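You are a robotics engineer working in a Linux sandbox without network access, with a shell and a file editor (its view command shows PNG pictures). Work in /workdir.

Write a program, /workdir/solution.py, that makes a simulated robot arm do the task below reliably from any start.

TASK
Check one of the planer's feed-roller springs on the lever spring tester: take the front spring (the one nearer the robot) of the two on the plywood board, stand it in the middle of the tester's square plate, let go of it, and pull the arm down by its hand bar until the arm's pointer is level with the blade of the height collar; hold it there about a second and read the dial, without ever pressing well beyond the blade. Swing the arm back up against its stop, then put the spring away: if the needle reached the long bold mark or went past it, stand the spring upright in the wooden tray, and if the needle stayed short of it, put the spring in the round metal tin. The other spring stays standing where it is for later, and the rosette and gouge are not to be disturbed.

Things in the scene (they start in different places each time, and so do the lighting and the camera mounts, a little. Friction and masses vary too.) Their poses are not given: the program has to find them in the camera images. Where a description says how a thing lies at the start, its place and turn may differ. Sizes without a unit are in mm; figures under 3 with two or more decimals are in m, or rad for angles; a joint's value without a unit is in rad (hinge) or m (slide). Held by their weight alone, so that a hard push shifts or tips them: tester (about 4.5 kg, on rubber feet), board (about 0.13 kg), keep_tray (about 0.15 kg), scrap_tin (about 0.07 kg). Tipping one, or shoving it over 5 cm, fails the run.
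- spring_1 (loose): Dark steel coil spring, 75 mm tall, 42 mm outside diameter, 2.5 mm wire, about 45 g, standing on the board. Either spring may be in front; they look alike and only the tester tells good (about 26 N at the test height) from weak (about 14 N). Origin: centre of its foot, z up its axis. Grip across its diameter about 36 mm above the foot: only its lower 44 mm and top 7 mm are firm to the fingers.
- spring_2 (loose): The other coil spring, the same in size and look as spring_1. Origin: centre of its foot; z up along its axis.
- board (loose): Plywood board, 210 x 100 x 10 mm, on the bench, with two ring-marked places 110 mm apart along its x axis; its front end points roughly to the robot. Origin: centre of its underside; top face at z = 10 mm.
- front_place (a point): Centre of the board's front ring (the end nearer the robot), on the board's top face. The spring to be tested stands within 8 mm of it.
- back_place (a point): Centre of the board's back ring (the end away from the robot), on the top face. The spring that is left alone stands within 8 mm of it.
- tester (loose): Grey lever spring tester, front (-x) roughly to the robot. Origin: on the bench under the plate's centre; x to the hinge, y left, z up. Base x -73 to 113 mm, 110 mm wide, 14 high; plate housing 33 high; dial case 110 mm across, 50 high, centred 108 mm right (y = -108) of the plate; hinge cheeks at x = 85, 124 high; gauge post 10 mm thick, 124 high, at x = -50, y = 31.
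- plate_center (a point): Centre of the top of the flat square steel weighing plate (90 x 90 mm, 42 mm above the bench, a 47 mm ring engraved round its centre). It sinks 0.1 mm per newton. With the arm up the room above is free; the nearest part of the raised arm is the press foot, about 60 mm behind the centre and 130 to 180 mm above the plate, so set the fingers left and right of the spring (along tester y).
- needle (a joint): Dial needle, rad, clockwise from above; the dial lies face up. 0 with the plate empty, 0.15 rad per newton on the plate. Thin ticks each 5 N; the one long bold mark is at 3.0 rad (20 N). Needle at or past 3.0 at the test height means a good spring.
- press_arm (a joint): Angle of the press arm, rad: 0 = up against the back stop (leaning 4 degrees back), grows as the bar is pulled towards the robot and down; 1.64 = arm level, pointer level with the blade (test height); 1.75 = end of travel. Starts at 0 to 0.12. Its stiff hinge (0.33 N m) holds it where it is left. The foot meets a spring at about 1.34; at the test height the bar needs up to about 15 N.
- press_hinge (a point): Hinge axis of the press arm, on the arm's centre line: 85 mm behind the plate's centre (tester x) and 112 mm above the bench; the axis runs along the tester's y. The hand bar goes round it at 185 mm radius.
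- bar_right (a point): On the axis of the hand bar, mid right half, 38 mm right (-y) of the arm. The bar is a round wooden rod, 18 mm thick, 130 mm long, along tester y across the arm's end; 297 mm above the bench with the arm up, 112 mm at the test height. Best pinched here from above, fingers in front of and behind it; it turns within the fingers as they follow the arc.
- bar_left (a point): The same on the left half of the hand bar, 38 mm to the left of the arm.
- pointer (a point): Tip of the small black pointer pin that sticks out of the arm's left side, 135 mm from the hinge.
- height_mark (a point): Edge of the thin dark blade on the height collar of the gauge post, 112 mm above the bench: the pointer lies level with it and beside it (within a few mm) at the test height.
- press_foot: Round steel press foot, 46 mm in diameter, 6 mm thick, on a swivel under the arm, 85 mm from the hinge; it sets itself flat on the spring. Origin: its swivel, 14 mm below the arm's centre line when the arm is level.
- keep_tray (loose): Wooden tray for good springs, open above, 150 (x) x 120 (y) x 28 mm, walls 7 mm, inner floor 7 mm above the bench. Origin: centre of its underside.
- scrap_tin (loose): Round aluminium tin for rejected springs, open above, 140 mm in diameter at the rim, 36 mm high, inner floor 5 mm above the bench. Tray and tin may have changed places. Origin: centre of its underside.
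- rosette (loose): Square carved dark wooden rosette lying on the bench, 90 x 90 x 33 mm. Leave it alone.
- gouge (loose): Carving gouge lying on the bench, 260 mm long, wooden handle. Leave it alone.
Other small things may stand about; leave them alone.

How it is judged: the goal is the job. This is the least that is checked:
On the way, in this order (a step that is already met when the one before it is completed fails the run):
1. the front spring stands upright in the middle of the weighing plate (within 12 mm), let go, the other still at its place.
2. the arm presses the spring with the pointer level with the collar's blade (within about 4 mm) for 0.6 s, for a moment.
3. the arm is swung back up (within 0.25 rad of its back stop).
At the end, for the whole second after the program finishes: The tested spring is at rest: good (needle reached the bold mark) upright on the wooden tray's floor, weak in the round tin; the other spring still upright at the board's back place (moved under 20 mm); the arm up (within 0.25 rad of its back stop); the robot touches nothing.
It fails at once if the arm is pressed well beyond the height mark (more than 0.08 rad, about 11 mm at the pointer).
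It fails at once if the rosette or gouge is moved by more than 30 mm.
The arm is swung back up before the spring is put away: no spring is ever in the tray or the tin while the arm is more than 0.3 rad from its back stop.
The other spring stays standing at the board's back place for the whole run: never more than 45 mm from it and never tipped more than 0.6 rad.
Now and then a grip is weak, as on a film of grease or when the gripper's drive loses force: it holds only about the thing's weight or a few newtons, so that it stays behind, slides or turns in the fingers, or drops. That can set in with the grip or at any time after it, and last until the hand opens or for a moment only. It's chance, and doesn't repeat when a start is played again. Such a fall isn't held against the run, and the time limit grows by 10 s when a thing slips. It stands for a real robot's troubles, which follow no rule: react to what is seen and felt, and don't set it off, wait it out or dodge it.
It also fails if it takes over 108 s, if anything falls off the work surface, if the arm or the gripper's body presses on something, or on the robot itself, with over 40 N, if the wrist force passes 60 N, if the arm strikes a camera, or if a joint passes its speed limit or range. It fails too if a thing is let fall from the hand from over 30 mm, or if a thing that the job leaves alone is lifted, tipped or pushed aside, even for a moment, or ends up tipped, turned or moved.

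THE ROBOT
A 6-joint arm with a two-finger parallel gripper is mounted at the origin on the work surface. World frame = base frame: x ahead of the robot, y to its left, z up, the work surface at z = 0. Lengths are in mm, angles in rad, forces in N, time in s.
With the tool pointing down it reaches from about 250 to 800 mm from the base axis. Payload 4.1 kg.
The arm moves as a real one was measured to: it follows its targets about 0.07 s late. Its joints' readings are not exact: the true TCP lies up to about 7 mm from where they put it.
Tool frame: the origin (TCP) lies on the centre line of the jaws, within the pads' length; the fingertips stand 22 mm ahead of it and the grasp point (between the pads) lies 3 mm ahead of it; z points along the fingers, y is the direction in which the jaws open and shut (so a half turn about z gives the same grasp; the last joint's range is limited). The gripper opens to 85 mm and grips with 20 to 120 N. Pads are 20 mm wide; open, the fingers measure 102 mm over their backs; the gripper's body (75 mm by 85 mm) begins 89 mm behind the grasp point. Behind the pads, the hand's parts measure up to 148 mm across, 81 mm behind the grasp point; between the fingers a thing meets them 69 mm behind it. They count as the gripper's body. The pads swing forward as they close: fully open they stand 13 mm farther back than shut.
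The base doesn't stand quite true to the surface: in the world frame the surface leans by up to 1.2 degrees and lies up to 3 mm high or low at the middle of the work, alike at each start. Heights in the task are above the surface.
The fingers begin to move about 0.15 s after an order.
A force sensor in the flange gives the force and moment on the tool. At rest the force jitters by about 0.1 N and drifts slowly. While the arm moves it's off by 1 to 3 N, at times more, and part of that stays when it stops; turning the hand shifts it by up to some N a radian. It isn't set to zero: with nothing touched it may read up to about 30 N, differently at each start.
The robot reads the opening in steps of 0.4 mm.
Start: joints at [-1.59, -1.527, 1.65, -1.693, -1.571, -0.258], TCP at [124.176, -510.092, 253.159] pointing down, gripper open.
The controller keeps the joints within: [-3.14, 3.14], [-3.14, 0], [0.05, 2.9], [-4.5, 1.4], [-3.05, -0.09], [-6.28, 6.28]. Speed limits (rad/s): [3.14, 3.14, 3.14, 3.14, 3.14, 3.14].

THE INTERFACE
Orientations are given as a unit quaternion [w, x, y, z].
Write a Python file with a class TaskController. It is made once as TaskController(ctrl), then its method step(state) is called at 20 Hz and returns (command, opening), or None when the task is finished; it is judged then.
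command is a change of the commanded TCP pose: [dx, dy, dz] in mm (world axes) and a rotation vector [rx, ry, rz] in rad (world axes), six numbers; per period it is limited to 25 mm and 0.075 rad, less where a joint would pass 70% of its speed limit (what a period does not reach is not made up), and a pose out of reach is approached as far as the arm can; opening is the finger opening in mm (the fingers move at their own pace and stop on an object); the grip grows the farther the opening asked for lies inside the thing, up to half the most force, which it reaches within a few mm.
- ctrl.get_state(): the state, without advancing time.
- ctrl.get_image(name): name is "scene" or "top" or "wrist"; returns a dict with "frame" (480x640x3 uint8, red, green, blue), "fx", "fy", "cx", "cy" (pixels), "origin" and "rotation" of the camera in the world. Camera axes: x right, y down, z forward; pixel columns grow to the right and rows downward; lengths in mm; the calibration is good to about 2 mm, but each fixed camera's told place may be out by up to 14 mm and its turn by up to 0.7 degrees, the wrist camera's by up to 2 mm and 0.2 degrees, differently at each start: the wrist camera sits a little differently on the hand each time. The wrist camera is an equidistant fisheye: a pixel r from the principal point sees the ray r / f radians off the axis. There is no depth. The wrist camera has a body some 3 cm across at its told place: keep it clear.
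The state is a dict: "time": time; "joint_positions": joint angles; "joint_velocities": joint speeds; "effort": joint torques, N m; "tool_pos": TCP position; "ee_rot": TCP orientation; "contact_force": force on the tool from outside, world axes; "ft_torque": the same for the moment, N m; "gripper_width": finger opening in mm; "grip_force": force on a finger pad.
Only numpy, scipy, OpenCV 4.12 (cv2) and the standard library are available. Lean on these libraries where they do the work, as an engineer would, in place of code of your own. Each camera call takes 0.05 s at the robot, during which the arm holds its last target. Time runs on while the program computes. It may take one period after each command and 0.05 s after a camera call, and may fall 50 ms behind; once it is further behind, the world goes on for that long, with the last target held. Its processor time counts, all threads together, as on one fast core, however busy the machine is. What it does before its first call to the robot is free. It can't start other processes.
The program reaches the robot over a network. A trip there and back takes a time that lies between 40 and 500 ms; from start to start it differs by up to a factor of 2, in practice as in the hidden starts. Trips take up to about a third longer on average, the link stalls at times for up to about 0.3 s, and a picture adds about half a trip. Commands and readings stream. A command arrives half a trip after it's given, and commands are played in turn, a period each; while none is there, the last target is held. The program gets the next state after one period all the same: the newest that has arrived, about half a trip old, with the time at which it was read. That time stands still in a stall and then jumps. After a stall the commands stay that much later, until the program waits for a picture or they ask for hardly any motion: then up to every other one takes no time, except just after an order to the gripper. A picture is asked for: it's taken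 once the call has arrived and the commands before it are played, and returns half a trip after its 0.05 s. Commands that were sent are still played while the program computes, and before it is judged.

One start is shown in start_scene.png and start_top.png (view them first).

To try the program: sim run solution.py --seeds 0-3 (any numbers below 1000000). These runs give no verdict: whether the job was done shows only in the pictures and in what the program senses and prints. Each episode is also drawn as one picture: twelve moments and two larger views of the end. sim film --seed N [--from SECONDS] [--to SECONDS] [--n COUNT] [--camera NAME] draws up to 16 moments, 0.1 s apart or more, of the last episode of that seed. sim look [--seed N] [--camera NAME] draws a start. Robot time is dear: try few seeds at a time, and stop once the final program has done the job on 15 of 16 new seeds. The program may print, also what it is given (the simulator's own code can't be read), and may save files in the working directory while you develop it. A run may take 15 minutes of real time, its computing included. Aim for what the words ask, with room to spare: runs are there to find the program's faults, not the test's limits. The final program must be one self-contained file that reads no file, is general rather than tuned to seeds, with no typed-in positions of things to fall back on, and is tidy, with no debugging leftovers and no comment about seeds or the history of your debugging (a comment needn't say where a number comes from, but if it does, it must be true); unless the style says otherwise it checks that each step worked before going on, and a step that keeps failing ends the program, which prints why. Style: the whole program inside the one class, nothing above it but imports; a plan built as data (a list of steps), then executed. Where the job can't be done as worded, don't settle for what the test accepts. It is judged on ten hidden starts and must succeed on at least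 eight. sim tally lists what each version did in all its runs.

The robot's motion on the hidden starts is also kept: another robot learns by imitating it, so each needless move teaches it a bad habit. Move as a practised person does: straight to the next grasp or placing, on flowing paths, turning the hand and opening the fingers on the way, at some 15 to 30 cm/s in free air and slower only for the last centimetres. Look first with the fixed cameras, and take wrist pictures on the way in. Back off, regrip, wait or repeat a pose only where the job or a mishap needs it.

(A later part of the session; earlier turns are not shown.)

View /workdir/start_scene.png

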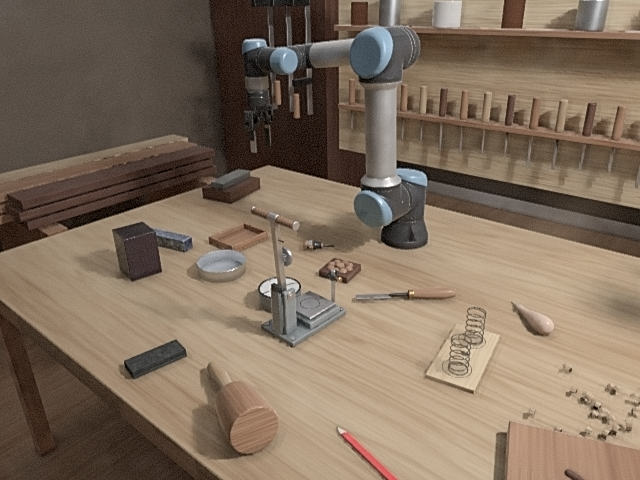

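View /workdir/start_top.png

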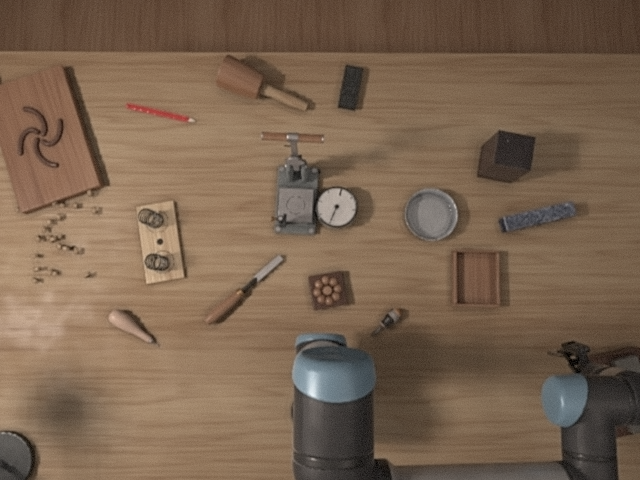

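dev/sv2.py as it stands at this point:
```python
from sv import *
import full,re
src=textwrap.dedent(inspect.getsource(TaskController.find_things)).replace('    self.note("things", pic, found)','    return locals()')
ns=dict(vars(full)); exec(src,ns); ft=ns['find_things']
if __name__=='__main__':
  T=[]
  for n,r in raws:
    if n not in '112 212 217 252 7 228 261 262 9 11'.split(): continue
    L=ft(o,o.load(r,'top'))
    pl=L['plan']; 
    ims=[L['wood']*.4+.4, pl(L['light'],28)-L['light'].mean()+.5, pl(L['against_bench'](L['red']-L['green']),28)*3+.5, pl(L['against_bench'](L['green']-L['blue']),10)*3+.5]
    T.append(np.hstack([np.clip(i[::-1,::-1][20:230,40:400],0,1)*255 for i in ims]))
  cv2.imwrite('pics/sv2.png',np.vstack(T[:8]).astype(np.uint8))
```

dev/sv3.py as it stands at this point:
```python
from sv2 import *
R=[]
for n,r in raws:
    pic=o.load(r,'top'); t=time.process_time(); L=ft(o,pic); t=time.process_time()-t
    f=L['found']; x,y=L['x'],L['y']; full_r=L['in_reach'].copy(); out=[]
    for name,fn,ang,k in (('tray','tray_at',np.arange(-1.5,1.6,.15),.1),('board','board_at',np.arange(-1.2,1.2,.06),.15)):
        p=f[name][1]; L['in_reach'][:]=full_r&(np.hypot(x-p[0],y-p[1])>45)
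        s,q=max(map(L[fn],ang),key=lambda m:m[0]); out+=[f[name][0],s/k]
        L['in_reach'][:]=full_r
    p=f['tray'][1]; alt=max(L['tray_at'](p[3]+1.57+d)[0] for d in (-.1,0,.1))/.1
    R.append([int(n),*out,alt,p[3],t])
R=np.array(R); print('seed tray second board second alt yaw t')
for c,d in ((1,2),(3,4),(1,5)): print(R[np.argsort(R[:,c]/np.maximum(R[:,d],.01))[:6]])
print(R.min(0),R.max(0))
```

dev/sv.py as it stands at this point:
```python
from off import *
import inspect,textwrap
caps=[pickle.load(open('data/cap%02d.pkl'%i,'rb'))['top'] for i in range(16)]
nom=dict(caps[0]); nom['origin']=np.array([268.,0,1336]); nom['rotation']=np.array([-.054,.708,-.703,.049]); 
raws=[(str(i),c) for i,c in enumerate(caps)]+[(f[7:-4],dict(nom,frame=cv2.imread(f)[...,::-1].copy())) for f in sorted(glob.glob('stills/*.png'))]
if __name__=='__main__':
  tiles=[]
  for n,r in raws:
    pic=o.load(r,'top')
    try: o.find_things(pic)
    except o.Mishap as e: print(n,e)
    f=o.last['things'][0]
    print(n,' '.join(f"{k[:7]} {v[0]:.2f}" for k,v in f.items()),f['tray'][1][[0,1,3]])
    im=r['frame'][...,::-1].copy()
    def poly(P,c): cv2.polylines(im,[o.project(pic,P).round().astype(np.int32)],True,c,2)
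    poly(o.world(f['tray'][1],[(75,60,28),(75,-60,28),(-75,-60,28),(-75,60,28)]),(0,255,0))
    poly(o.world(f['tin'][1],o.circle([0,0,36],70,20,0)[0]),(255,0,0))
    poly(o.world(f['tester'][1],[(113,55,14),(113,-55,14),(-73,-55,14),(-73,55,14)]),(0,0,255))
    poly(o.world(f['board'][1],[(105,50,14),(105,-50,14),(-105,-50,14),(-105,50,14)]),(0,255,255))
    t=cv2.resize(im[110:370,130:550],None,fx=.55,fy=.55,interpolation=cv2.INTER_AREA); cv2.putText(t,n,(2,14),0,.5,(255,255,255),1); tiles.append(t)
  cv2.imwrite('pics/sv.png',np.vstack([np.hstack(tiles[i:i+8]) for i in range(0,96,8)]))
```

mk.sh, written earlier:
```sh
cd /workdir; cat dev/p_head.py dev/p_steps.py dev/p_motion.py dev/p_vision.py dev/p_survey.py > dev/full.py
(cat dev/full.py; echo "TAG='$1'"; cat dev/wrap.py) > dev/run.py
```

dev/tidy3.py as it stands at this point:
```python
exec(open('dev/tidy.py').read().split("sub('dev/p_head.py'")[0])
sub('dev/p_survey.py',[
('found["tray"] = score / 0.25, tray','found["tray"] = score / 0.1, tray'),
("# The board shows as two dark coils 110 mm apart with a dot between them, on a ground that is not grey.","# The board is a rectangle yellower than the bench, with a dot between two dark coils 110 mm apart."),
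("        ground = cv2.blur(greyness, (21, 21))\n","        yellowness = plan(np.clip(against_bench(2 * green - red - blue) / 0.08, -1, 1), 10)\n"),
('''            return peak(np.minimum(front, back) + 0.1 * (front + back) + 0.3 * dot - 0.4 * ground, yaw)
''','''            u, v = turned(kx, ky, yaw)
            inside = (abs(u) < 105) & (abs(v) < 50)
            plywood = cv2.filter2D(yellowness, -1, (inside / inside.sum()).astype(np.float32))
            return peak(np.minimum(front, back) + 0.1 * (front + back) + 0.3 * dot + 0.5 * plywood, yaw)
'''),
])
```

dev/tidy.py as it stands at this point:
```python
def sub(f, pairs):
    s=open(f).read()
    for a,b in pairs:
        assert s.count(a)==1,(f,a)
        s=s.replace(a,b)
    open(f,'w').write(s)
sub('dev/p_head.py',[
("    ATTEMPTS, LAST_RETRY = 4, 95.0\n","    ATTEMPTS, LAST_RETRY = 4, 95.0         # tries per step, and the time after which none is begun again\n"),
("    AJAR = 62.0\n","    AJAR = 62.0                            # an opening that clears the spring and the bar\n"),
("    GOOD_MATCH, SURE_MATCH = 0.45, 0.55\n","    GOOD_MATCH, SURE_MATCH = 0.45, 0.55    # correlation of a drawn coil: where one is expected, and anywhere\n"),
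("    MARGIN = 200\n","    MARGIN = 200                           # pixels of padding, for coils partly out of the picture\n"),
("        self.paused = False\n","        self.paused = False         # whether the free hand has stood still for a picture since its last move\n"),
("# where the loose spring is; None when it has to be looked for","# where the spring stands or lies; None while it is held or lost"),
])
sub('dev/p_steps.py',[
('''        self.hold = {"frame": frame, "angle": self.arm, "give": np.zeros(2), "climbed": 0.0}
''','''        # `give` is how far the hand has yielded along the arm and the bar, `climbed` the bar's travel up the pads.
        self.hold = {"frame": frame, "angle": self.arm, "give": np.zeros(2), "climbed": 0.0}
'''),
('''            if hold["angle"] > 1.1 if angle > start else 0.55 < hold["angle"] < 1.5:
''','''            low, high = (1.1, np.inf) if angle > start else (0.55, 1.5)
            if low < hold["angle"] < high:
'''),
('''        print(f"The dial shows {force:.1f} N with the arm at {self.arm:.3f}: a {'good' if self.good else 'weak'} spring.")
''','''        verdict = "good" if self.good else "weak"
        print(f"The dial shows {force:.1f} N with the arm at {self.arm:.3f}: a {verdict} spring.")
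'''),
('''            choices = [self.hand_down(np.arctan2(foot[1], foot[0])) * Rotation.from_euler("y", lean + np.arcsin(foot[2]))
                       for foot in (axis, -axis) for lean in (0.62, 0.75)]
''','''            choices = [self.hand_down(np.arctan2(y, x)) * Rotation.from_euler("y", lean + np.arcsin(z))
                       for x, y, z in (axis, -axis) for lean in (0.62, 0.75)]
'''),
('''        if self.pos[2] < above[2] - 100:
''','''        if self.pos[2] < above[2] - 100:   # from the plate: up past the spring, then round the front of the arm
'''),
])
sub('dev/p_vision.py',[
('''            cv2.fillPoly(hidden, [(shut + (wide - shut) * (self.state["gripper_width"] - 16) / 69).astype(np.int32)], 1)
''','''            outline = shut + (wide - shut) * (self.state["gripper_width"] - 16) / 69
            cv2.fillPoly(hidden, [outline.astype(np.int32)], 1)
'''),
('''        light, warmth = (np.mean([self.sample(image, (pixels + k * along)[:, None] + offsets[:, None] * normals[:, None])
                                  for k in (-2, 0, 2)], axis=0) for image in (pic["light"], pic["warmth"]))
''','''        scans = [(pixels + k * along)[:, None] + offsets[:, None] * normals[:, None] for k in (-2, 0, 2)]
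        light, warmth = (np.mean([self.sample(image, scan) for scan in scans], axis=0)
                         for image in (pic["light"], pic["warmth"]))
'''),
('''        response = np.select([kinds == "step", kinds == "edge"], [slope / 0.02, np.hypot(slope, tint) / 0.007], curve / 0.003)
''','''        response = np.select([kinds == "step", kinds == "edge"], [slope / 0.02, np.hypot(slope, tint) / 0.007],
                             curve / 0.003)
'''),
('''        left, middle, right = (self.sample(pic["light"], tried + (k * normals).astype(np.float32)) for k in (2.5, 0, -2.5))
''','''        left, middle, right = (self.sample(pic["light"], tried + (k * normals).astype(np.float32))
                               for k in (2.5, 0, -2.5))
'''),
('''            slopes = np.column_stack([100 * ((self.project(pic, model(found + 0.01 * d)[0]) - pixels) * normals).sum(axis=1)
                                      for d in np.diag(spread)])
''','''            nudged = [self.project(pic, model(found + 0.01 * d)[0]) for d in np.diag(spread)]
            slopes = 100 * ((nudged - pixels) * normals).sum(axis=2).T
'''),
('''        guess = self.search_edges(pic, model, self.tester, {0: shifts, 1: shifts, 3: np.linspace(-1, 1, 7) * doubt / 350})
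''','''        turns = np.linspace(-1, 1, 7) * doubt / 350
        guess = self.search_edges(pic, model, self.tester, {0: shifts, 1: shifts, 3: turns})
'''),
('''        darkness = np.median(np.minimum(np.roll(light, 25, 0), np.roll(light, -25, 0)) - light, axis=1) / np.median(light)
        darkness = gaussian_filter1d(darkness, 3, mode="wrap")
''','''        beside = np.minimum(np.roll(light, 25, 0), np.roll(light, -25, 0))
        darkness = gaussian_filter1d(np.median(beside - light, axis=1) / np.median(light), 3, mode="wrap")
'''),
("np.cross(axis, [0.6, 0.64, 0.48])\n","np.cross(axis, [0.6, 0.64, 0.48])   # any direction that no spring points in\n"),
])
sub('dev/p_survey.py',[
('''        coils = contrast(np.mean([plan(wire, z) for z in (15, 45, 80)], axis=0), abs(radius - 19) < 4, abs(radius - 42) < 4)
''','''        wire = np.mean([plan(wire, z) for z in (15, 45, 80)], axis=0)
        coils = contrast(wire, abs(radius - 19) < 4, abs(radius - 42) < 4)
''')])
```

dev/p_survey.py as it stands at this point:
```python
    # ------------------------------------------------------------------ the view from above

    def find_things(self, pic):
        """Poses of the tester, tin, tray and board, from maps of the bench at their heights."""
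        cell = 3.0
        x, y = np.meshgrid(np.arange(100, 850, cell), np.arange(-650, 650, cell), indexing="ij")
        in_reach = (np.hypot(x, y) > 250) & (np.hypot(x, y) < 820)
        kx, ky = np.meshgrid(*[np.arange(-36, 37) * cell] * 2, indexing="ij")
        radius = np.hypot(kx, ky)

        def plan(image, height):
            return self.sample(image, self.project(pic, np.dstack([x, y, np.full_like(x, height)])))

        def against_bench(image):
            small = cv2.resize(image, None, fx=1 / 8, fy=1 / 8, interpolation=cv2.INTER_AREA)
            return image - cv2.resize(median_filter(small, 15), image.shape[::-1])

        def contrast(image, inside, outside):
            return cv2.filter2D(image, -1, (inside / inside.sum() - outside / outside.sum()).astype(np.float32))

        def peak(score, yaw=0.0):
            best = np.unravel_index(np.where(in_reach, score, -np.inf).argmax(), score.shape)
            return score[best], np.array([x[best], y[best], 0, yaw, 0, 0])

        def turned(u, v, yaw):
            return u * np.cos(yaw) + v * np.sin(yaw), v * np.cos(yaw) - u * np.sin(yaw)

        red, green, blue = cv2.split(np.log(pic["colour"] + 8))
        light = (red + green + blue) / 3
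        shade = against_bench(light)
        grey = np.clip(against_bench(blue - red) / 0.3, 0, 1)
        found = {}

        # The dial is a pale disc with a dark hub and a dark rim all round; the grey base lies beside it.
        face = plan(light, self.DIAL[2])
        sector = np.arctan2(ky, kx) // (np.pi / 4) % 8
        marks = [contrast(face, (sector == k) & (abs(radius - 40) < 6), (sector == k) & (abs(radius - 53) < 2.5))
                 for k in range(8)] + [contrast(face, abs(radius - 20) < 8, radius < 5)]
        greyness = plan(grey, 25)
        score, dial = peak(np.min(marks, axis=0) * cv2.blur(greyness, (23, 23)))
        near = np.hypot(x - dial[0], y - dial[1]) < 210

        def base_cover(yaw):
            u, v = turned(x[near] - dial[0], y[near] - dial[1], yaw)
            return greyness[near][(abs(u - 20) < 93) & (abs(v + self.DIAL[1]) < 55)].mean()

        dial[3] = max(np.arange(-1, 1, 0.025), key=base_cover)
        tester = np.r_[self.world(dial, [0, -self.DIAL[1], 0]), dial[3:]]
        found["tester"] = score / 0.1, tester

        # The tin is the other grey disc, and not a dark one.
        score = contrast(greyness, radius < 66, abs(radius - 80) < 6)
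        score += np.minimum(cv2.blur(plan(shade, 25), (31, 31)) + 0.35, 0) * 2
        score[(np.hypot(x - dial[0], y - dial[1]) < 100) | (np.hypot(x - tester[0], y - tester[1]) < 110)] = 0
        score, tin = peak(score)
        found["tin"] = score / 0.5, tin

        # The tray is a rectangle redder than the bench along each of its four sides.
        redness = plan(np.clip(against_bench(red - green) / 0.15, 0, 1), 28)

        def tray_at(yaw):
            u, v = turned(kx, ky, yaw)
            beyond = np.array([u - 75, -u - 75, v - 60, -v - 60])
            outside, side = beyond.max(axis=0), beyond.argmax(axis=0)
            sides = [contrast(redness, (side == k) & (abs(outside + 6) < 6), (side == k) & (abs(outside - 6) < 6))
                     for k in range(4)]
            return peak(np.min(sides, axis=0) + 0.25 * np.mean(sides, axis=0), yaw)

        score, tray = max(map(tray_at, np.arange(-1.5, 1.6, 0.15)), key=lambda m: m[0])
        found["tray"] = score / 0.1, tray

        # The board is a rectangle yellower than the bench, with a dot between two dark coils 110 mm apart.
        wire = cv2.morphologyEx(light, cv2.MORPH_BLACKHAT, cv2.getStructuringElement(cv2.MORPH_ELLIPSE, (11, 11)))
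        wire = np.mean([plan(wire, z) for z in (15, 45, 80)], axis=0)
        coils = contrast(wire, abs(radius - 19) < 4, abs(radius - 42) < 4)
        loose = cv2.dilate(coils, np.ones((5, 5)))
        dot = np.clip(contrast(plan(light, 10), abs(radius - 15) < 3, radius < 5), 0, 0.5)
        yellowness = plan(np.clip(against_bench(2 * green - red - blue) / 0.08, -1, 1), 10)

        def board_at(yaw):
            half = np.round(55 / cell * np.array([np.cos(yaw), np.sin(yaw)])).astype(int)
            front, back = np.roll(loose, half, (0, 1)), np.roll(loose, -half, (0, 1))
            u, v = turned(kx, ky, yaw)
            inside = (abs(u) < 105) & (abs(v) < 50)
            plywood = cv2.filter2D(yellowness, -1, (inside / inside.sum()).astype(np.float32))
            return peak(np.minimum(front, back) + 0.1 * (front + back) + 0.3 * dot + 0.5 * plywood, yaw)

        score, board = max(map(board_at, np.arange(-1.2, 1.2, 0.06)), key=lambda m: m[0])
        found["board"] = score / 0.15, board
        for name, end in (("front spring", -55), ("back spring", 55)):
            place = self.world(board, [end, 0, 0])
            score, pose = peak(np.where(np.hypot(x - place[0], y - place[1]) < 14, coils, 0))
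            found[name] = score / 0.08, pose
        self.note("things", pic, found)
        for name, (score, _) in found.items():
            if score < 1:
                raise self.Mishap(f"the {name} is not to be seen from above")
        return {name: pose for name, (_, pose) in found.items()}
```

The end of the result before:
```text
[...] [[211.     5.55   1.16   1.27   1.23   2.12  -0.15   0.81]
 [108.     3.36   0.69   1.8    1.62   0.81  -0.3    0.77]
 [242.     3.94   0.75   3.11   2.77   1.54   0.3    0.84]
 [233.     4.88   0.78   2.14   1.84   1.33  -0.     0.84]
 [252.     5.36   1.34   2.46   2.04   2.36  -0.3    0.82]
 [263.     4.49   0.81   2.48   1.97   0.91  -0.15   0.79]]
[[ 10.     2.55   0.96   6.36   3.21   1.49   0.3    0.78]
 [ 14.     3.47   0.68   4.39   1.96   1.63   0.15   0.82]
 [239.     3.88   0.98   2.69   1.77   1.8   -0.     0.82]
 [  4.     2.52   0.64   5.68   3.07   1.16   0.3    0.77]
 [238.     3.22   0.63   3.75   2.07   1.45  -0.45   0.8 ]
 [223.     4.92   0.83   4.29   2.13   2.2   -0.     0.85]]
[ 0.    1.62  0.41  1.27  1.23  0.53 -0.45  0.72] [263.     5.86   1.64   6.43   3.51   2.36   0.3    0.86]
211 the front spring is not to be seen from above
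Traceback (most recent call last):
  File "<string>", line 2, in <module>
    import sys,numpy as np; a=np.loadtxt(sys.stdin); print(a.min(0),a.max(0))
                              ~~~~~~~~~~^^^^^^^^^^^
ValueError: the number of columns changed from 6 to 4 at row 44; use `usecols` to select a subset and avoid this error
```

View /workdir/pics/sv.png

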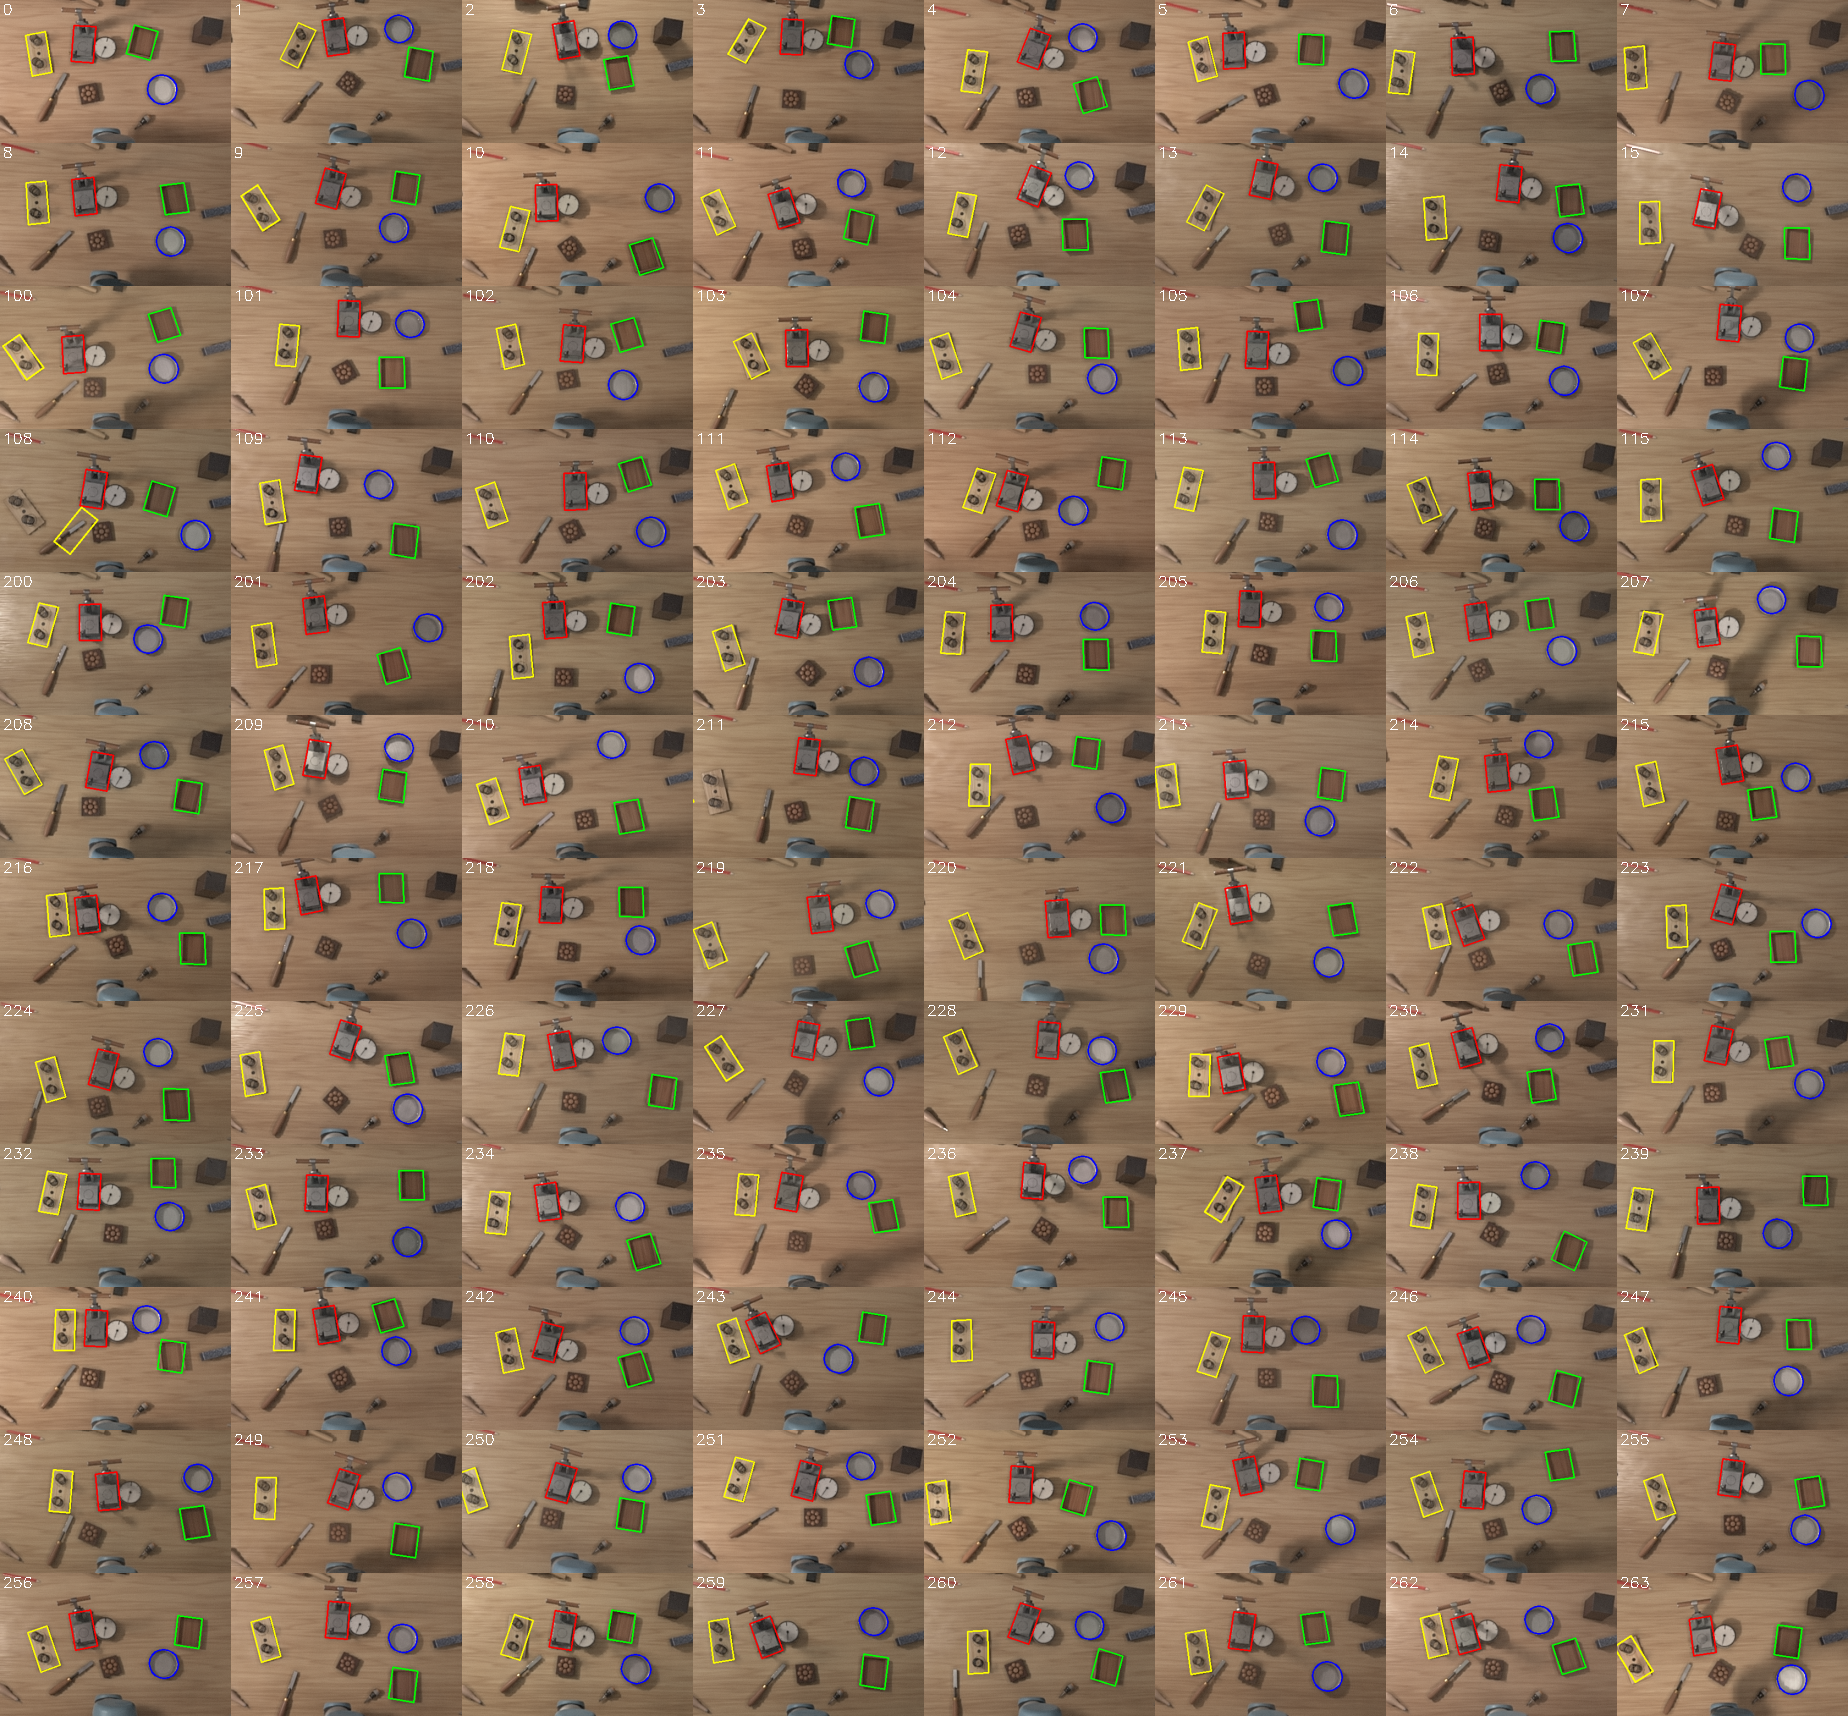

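```bash
cd /workdir; cat > dev/sv4.py <<'E'
from sv2 import *
import v14
old=v14.TaskController.find_things
C=[]
for n,r in raws:
    pic=o.load(r,'top'); L=ft(o,pic); x,y,kx,ky,rad=L['x'],L['y'],L['kx'],L['ky'],L['radius']; con=L['contrast']; plan=L['plan']
    truth=old(o,pic)['board'] if n!='252' else L['found']['board'][1]
    light=L['light']; sh=plan(L['shade'],10)
    def mean(im,m): return cv2.filter2D(im,-1,(m/m.sum()).astype(np.float32))
    P=plan(light,10); sec=L['sector']
    dot8=np.min([con(P,(sec//2==k)&(abs(rad-14)<3),rad<5) for k in range(4)],0)
    dot88=np.min([con(P,(sec==k)&(abs(rad-14)<3),rad<5) for k in range(8)],0)
    dark=np.clip(-sh-.15,0,.6); gr=L['greyness']; rd=L['redness']
    rows=[]
    for yaw in np.arange(-1.2,1.2,.06):
        half=np.round(55/3*np.array([np.cos(yaw),np.sin(yaw)])).astype(int)
        f,b=np.roll(L['loose'],half,(0,1)),np.roll(L['loose'],-half,(0,1))
        base=np.minimum(f,b)+.1*(f+b)
        s=np.where(L['in_reach'],base+.3*L['dot'],-9)
        m=(s==maximum_filter(s,5))&(s>.12)
        u,v=L['turned'](kx,ky,yaw); free=(abs(u)<100)&(abs(v)<46)&(np.hypot(abs(u)-55,v)>30)&(rad>10)
        F=[base,L['dot'],dot8,dot88,mean(dark,free),mean(np.clip(sh,-.4,.2),free),mean(gr,free),mean(rd,free)]
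        d=np.hypot(x-truth[0],y-truth[1])[m]
        rows.append(np.column_stack([d,abs(yaw-truth[3])+0*d]+[a[m] for a in F]))
    C.append((n,np.vstack(rows)))
pickle.dump(C,open('/tmp/C.pkl','wb'))
E
python dev/sv4.py; cat > dev/sv5.py <<'E'
import pickle,numpy as np
np.set_printoptions(precision=2,suppress=True,linewidth=200)
C=pickle.load(open('/tmp/C.pkl','rb'))
def ev(w):
    R=[]
    for n,a in C:
        s=a[:,2:]@w; t=(a[:,0]<12)&(a[:,1]<.25); R.append((s[t].max(),s[a[:,0]>30].max(),int(n)))
    R=np.array(R); d=R[:,0]-R[:,1]; k=np.argsort(d)[:4]
    print(w,'true min/med',R[:,0].min().round(2),np.median(R[:,0]).round(2),'false max',R[:,1].max().round(2),d[k],R[k,2])
T=np.array([a[(a[:,0]<12)&(a[:,1]<.25)][a[(a[:,0]<12)&(a[:,1]<.25)][:,2:4].sum(1).argmax(),2:] for n,a in C]);print(np.percentile(T,[0,5,50,100],axis=0))
for w in ([1,.3,0,0,0,0,0,0],[1,0,0,.5,0,0,0,0],[1,0,.5,0,0,0,0,0],[1,.3,0,0,-1,0,0,0],[1,.3,0,0,-2,0,0,0],[1,0,0,.5,-1,0,0,0],[1,0,0,.5,0,.5,0,0],[1,0,0,1,-1,0,0,0]): ev(np.array(w,float))
E
python dev/sv5.py
```

```text
[[ 0.15  0.5   0.33  0.2   0.01 -0.15  0.04  0.  ]
 [ 0.19  0.5   0.36  0.31  0.02 -0.09  0.08  0.  ]
 [ 0.29  0.5   0.55  0.52  0.04 -0.    0.17  0.  ]
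 [ 0.5   0.5   1.05  1.04  0.08  0.09  0.37  0.04]]
[1.  0.3 0.  0.  0.  0.  0.  0. ] true min/med 0.3 0.44 false max 0.37 [-0.02  0.01  0.02  0.02] [252. 236.   9.  11.]
[1.  0.  0.  0.5 0.  0.  0.  0. ] true min/med 0.43 0.7 false max 0.48 [0.03 0.1  0.11 0.12] [115. 213. 200. 236.]
[1.  0.  0.5 0.  0.  0.  0.  0. ] true min/med 0.43 0.71 false max 0.59 [0.01 0.08 0.09 0.1 ] [115. 213. 250. 236.]
[ 1.   0.3  0.   0.  -1.   0.   0.   0. ] true min/med 0.28 0.42 false max 0.32 [0.04 0.07 0.07 0.07] [252. 254. 108. 104.]
[ 1.   0.3  0.   0.  -2.   0.   0.   0. ] true min/med 0.27 0.4 false max 0.29 [0.06 0.07 0.08 0.09] [104.  11. 108.   0.]
[ 1.   0.   0.   0.5 -1.   0.   0.   0. ] true min/med 0.41 0.67 false max 0.43 [0.07 0.13 0.14 0.15] [115. 213. 219. 200.]
[1.  0.  0.  0.5 0.  0.5 0.  0. ] true min/med 0.43 0.71 false max 0.49 [0.03 0.09 0.12 0.12] [115. 213. 219. 108.]
[ 1.  0.  0.  1. -1.  0.  0.  0.] true min/med 0.64 1.09 false max 0.79 [-0.    0.09  0.13  0.13] [115. 213.  11. 200.]
```

```bash
cd /workdir; cat >> dev/sv5.py <<'E'
print()
for w in ([1,0,0,.5,-1,0,-.3,-.5],[1,0,0,.5,-2,0,-.3,-1],[1,0,0,.5,-2,0,0,0],[1,0,0,.5,-3,0,0,0],[1,0,0,.35,-2,0,0,-1]): ev(np.array(w,float))
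for n,a in C:
    if n in('115','213','200','219','11'):
        s=a[:,2:]@np.array([1,0,0,.5,-1,0,0,0]); f=a[:,0]>30; t=a[:,0]<12; print(n,a[t][s[t].argmax()],a[f][s[f].argmax()])
E
python dev/sv5.py | tail -11
```

```text

[ 1.   0.   0.   0.5 -1.   0.  -0.3 -0.5] true min/med 0.38 0.62 false max 0.38 [0.15 0.19 0.2  0.22] [115. 236.  11. 213.]
[ 1.   0.   0.   0.5 -2.   0.  -0.3 -1. ] true min/med 0.36 0.6 false max 0.36 [0.18 0.2  0.21 0.25] [ 11. 115. 236. 213.]
[ 1.   0.   0.   0.5 -2.   0.   0.   0. ] true min/med 0.4 0.65 false max 0.4 [0.11 0.15 0.16 0.19] [115. 219. 213. 200.]
[ 1.   0.   0.   0.5 -3.   0.   0.   0. ] true min/med 0.38 0.63 false max 0.39 [0.15 0.16 0.19 0.19] [115. 219. 213.  11.]
[ 1.    0.    0.    0.35 -2.    0.    0.   -1.  ] true min/med 0.33 0.53 false max 0.27 [0.14 0.15 0.16 0.17] [ 11. 115. 219. 213.]
11 [3.   0.06 0.21 0.5  0.63 0.6  0.02 0.03 0.17 0.  ] [447.81   0.06   0.06   0.5    0.73   0.66   0.05  -0.01   0.49   0.02]
115 [ 4.24  0.06  0.23  0.5   0.58  0.57  0.02 -0.01  0.22  0.  ] [406.78   0.18   0.13   0.5    0.77   0.72   0.06  -0.     0.46   0.02]
200 [3.   0.   0.27 0.5  0.67 0.64 0.02 0.07 0.07 0.01] [345.05   0.18   0.13   0.5    0.74   0.69   0.06   0.01   0.35   0.02]
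213 [3.   0.12 0.2  0.48 0.46 0.45 0.02 0.   0.13 0.  ] [448.01   0.12   0.07   0.5    0.55   0.53   0.04   0.02   0.42   0.  ]
219 [4.24 0.   0.2  0.5  0.62 0.6  0.02 0.01 0.18 0.  ] [676.68   0.6    0.08   0.5    0.63   0.58   0.03   0.02   0.51   0.01]
```

```bash
cd /workdir; cat > dev/tidy4.py <<'E'
exec(open('dev/tidy.py').read().split("sub('dev/p_head.py'")[0])
s=open('dev/p_survey.py').read()
a=s.index("        # The board is a rectangle"); b=s.index("        score, board = max(")
s=s[:a]+'''        # The board shows as two dark coils 110 mm apart with a round dot between them, on pale clear ground.
        wire = cv2.morphologyEx(light, cv2.MORPH_BLACKHAT, cv2.getStructuringElement(cv2.MORPH_ELLIPSE, (11, 11)))
        wire = np.mean([plan(wire, z) for z in (15, 45, 80)], axis=0)
        coils = contrast(wire, abs(radius - 19) < 4, abs(radius - 42) < 4)
        loose = cv2.dilate(coils, np.ones((5, 5)))
        top = plan(light, 10)
        dot = np.min([contrast(top, (sector == k) & (abs(radius - 14) < 3), radius < 5) for k in range(8)], axis=0)
        clutter = 2 * np.clip(-plan(shade, 10) - 0.15, 0, 0.6) + redness + 0.3 * greyness

        def board_at(yaw):
            half = np.round(55 / cell * np.array([np.cos(yaw), np.sin(yaw)])).astype(int)
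            front, back = np.roll(loose, half, (0, 1)), np.roll(loose, -half, (0, 1))
            u, v = turned(kx, ky, yaw)
            bare = (abs(u) < 100) & (abs(v) < 46) & (np.hypot(abs(u) - 55, v) > 30) & (radius > 10)
            unclear = cv2.filter2D(clutter, -1, (bare / bare.sum()).astype(np.float32))
            return peak(np.minimum(front, back) + 0.1 * (front + back) + 0.5 * dot - unclear, yaw)

'''+s[b:]
open('dev/p_survey.py','w').write(s)
sub('dev/p_survey.py',[
("        score[(np.hypot(x - dial[0], y - dial[1]) < 100) | (np.hypot(x - tester[0], y - tester[1]) < 110)] = 0\n",""),
('''score / 0.1, tester
''','''score / 0.1, tester
        possible &= (np.hypot(x - dial[0], y - dial[1]) > 95) & (np.hypot(x - tester[0], y - tester[1]) > 95)
'''),
("        in_reach = (np","        possible = (np"),("np.where(in_reach,","np.where(possible,"),
('score / 0.15, board','score / 0.2, board'),
('''            place = self.world(board, [end, 0, 0])
            score, pose = peak(np.where(np.hypot(x - place[0], y - place[1]) < 14, coils, 0))
''','''            place = self.world(board, [end, 0, 0])
            possible = np.hypot(x - place[0], y - place[1]) < 14
            score, pose = peak(coils)
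'''),
])
E
python dev/tidy4.py; sh dev/mk.sh g
sed -i "s/in_reach/possible/g; s/full_r=L\['possible'\].copy()/tt=f['tester'][1]; dd=L['dial']; full_r=(np.hypot(x,y)>250)\&(np.hypot(x,y)<820)\&(np.hypot(x-tt[0],y-tt[1])>95)\&(np.hypot(x-dd[0],y-dd[1])>95)/; s/,.06),.15)/,.06),.2)/" dev/sv3.py
python dev/sv3.py; python dev/sv.py > /tmp/sv.txt; grep -i not /tmp/sv.txt; awk '{print $3,$5,$7,$9,$12,$15}' /tmp/sv.txt | python -c "
import sys,numpy as np; a=np.loadtxt(sys.stdin); print(a.min(0),a.max(0))"
cat > dev/sv6.py <<'E'
from sv import *
import v14
D=[]
for n,r in raws:
    pic=o.load(r,'top'); a=v14.TaskController.find_things(o,pic); b=o.find_things(pic)
    d=[np.linalg.norm(a[k][:2]-b[k][:2]) for k in a]; D.append(d)
    if max(d)>8: print(n,dict(zip(a,np.round(d).tolist())))
print(np.percentile(D,[50,90],axis=0))
E
python dev/sv6.py
```

View /workdir/pics/sv.png

```text
seed tray second board second alt yaw t
[[ 10.     2.55   0.96   4.13   0.56   1.49   0.3    0.82]
 [109.     2.82   0.94   3.54   0.73   1.01  -0.15   0.84]
 [111.     3.61   1.2    4.03   0.7    1.57   0.15   0.76]
 [262.     2.74   0.91   2.57   0.47   1.18   0.3    0.81]
 [201.     5.01   1.64   2.85   0.82   1.96   0.3    0.76]
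 [ 11.     2.1    0.68   2.1    1.18   0.53  -0.3    0.79]]
[[226.     4.83   1.18   3.1    1.81   2.08  -0.15   0.82]
 [ 11.     2.1    0.68   2.1    1.18   0.53  -0.3    0.79]
 [212.     2.31   0.66   3.21   1.8    0.69  -0.15   0.81]
 [242.     3.94   0.75   2.6    1.32   1.54   0.3    0.81]
 [236.     4.04   0.97   1.91   0.95   1.51  -0.     0.83]
 [113.     4.04   1.06   2.42   1.13   1.28   0.3    0.82]]
[[ 10.     2.55   0.96   4.13   0.56   1.49   0.3    0.82]
 [ 14.     3.47   0.68   3.29   0.5    1.63   0.15   0.74]
 [239.     3.88   0.98   2.89   0.72   1.8   -0.     0.79]
 [  4.     2.52   0.64   3.41   0.61   1.16   0.3    0.74]
 [238.     3.22   0.63   2.84   0.88   1.45  -0.45   0.81]
 [223.     4.92   0.83   3.23   1.01   2.2   -0.     0.86]]
[ 0.    1.62  0.41  1.81  0.25  0.53 -0.45  0.69] [263.     5.86   1.64   4.24   1.81   2.36   0.3    0.91]
[2.39 1.49 1.62 1.81 1.98 1.46] [6.23 1.91 5.86 4.24 6.17 5.27]
4 {'tester': 0.0, 'tin': 0.0, 'tray': 9.0, 'board': 3.0, 'front spring': 0.0, 'back spring': 0.0}
10 {'tester': 0.0, 'tin': 0.0, 'tray': 18.0, 'board': 4.0, 'front spring': 0.0, 'back spring': 0.0}
11 {'tester': 0.0, 'tin': 0.0, 'tray': 9.0, 'board': 3.0, 'front spring': 0.0, 'back spring': 0.0}
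100 {'tester': 0.0, 'tin': 0.0, 'tray': 9.0, 'board': 4.0, 'front spring': 0.0, 'back spring': 0.0}
110 {'tester': 0.0, 'tin': 0.0, 'tray': 9.0, 'board': 6.0, 'front spring': 0.0, 'back spring': 0.0}
112 {'tester': 0.0, 'tin': 0.0, 'tray': 488.0, 'board': 0.0, 'front spring': 0.0, 'back spring': 0.0}
212 {'tester': 0.0, 'tin': 0.0, 'tray': 28.0, 'board': 3.0, 'front spring': 0.0, 'back spring': 0.0}
217 {'tester': 0.0, 'tin': 0.0, 'tray': 26.0, 'board': 4.0, 'front spring': 0.0, 'back spring': 0.0}
234 {'tester': 0.0, 'tin': 0.0, 'tray': 9.0, 'board': 7.0, 'front spring': 0.0, 'back spring': 0.0}
239 {'tester': 0.0, 'tin': 0.0, 'tray': 8.0, 'board': 4.0, 'front spring': 0.0, 'back spring': 0.0}
240 {'tester': 0.0, 'tin': 0.0, 'tray': 9.0, 'board': 4.0, 'front spring': 0.0, 'back spring': 0.0}
241 {'tester': 0.0, 'tin': 0.0, 'tray': 8.0, 'board': 3.0, 'front spring': 0.0, 'back spring': 0.0}
248 {'tester': 0.0, 'tin': 0.0, 'tray': 9.0, 'board': 4.0, 'front spring': 0.0, 'back spring': 0.0}
252 {'tester': 0.0, 'tin': 0.0, 'tray': 3.0, 'board': 466.0, 'front spring': 458.0, 'back spring': 470.0}
257 {'tester': 0.0, 'tin': 0.0, 'tray': 8.0, 'board': 3.0, 'front spring': 0.0, 'back spring': 0.0}
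259 {'tester': 0.0, 'tin': 0.0, 'tray': 8.0, 'board': 4.0, 'front spring': 0.0, 'back spring': 0.0}
260 {'tester': 0.0, 'tin': 0.0, 'tray': 9.0, 'board': 4.0, 'front spring': 0.0, 'back spring': 0.0}
262 {'tester': 0.0, 'tin': 0.0, 'tray': 15.0, 'board': 4.0, 'front spring': 0.0, 'back spring': 0.0}
[[0.   0.   4.24 4.24 0.   0.  ]
 [0.   0.   9.49 6.71 0.   0.  ]]
```

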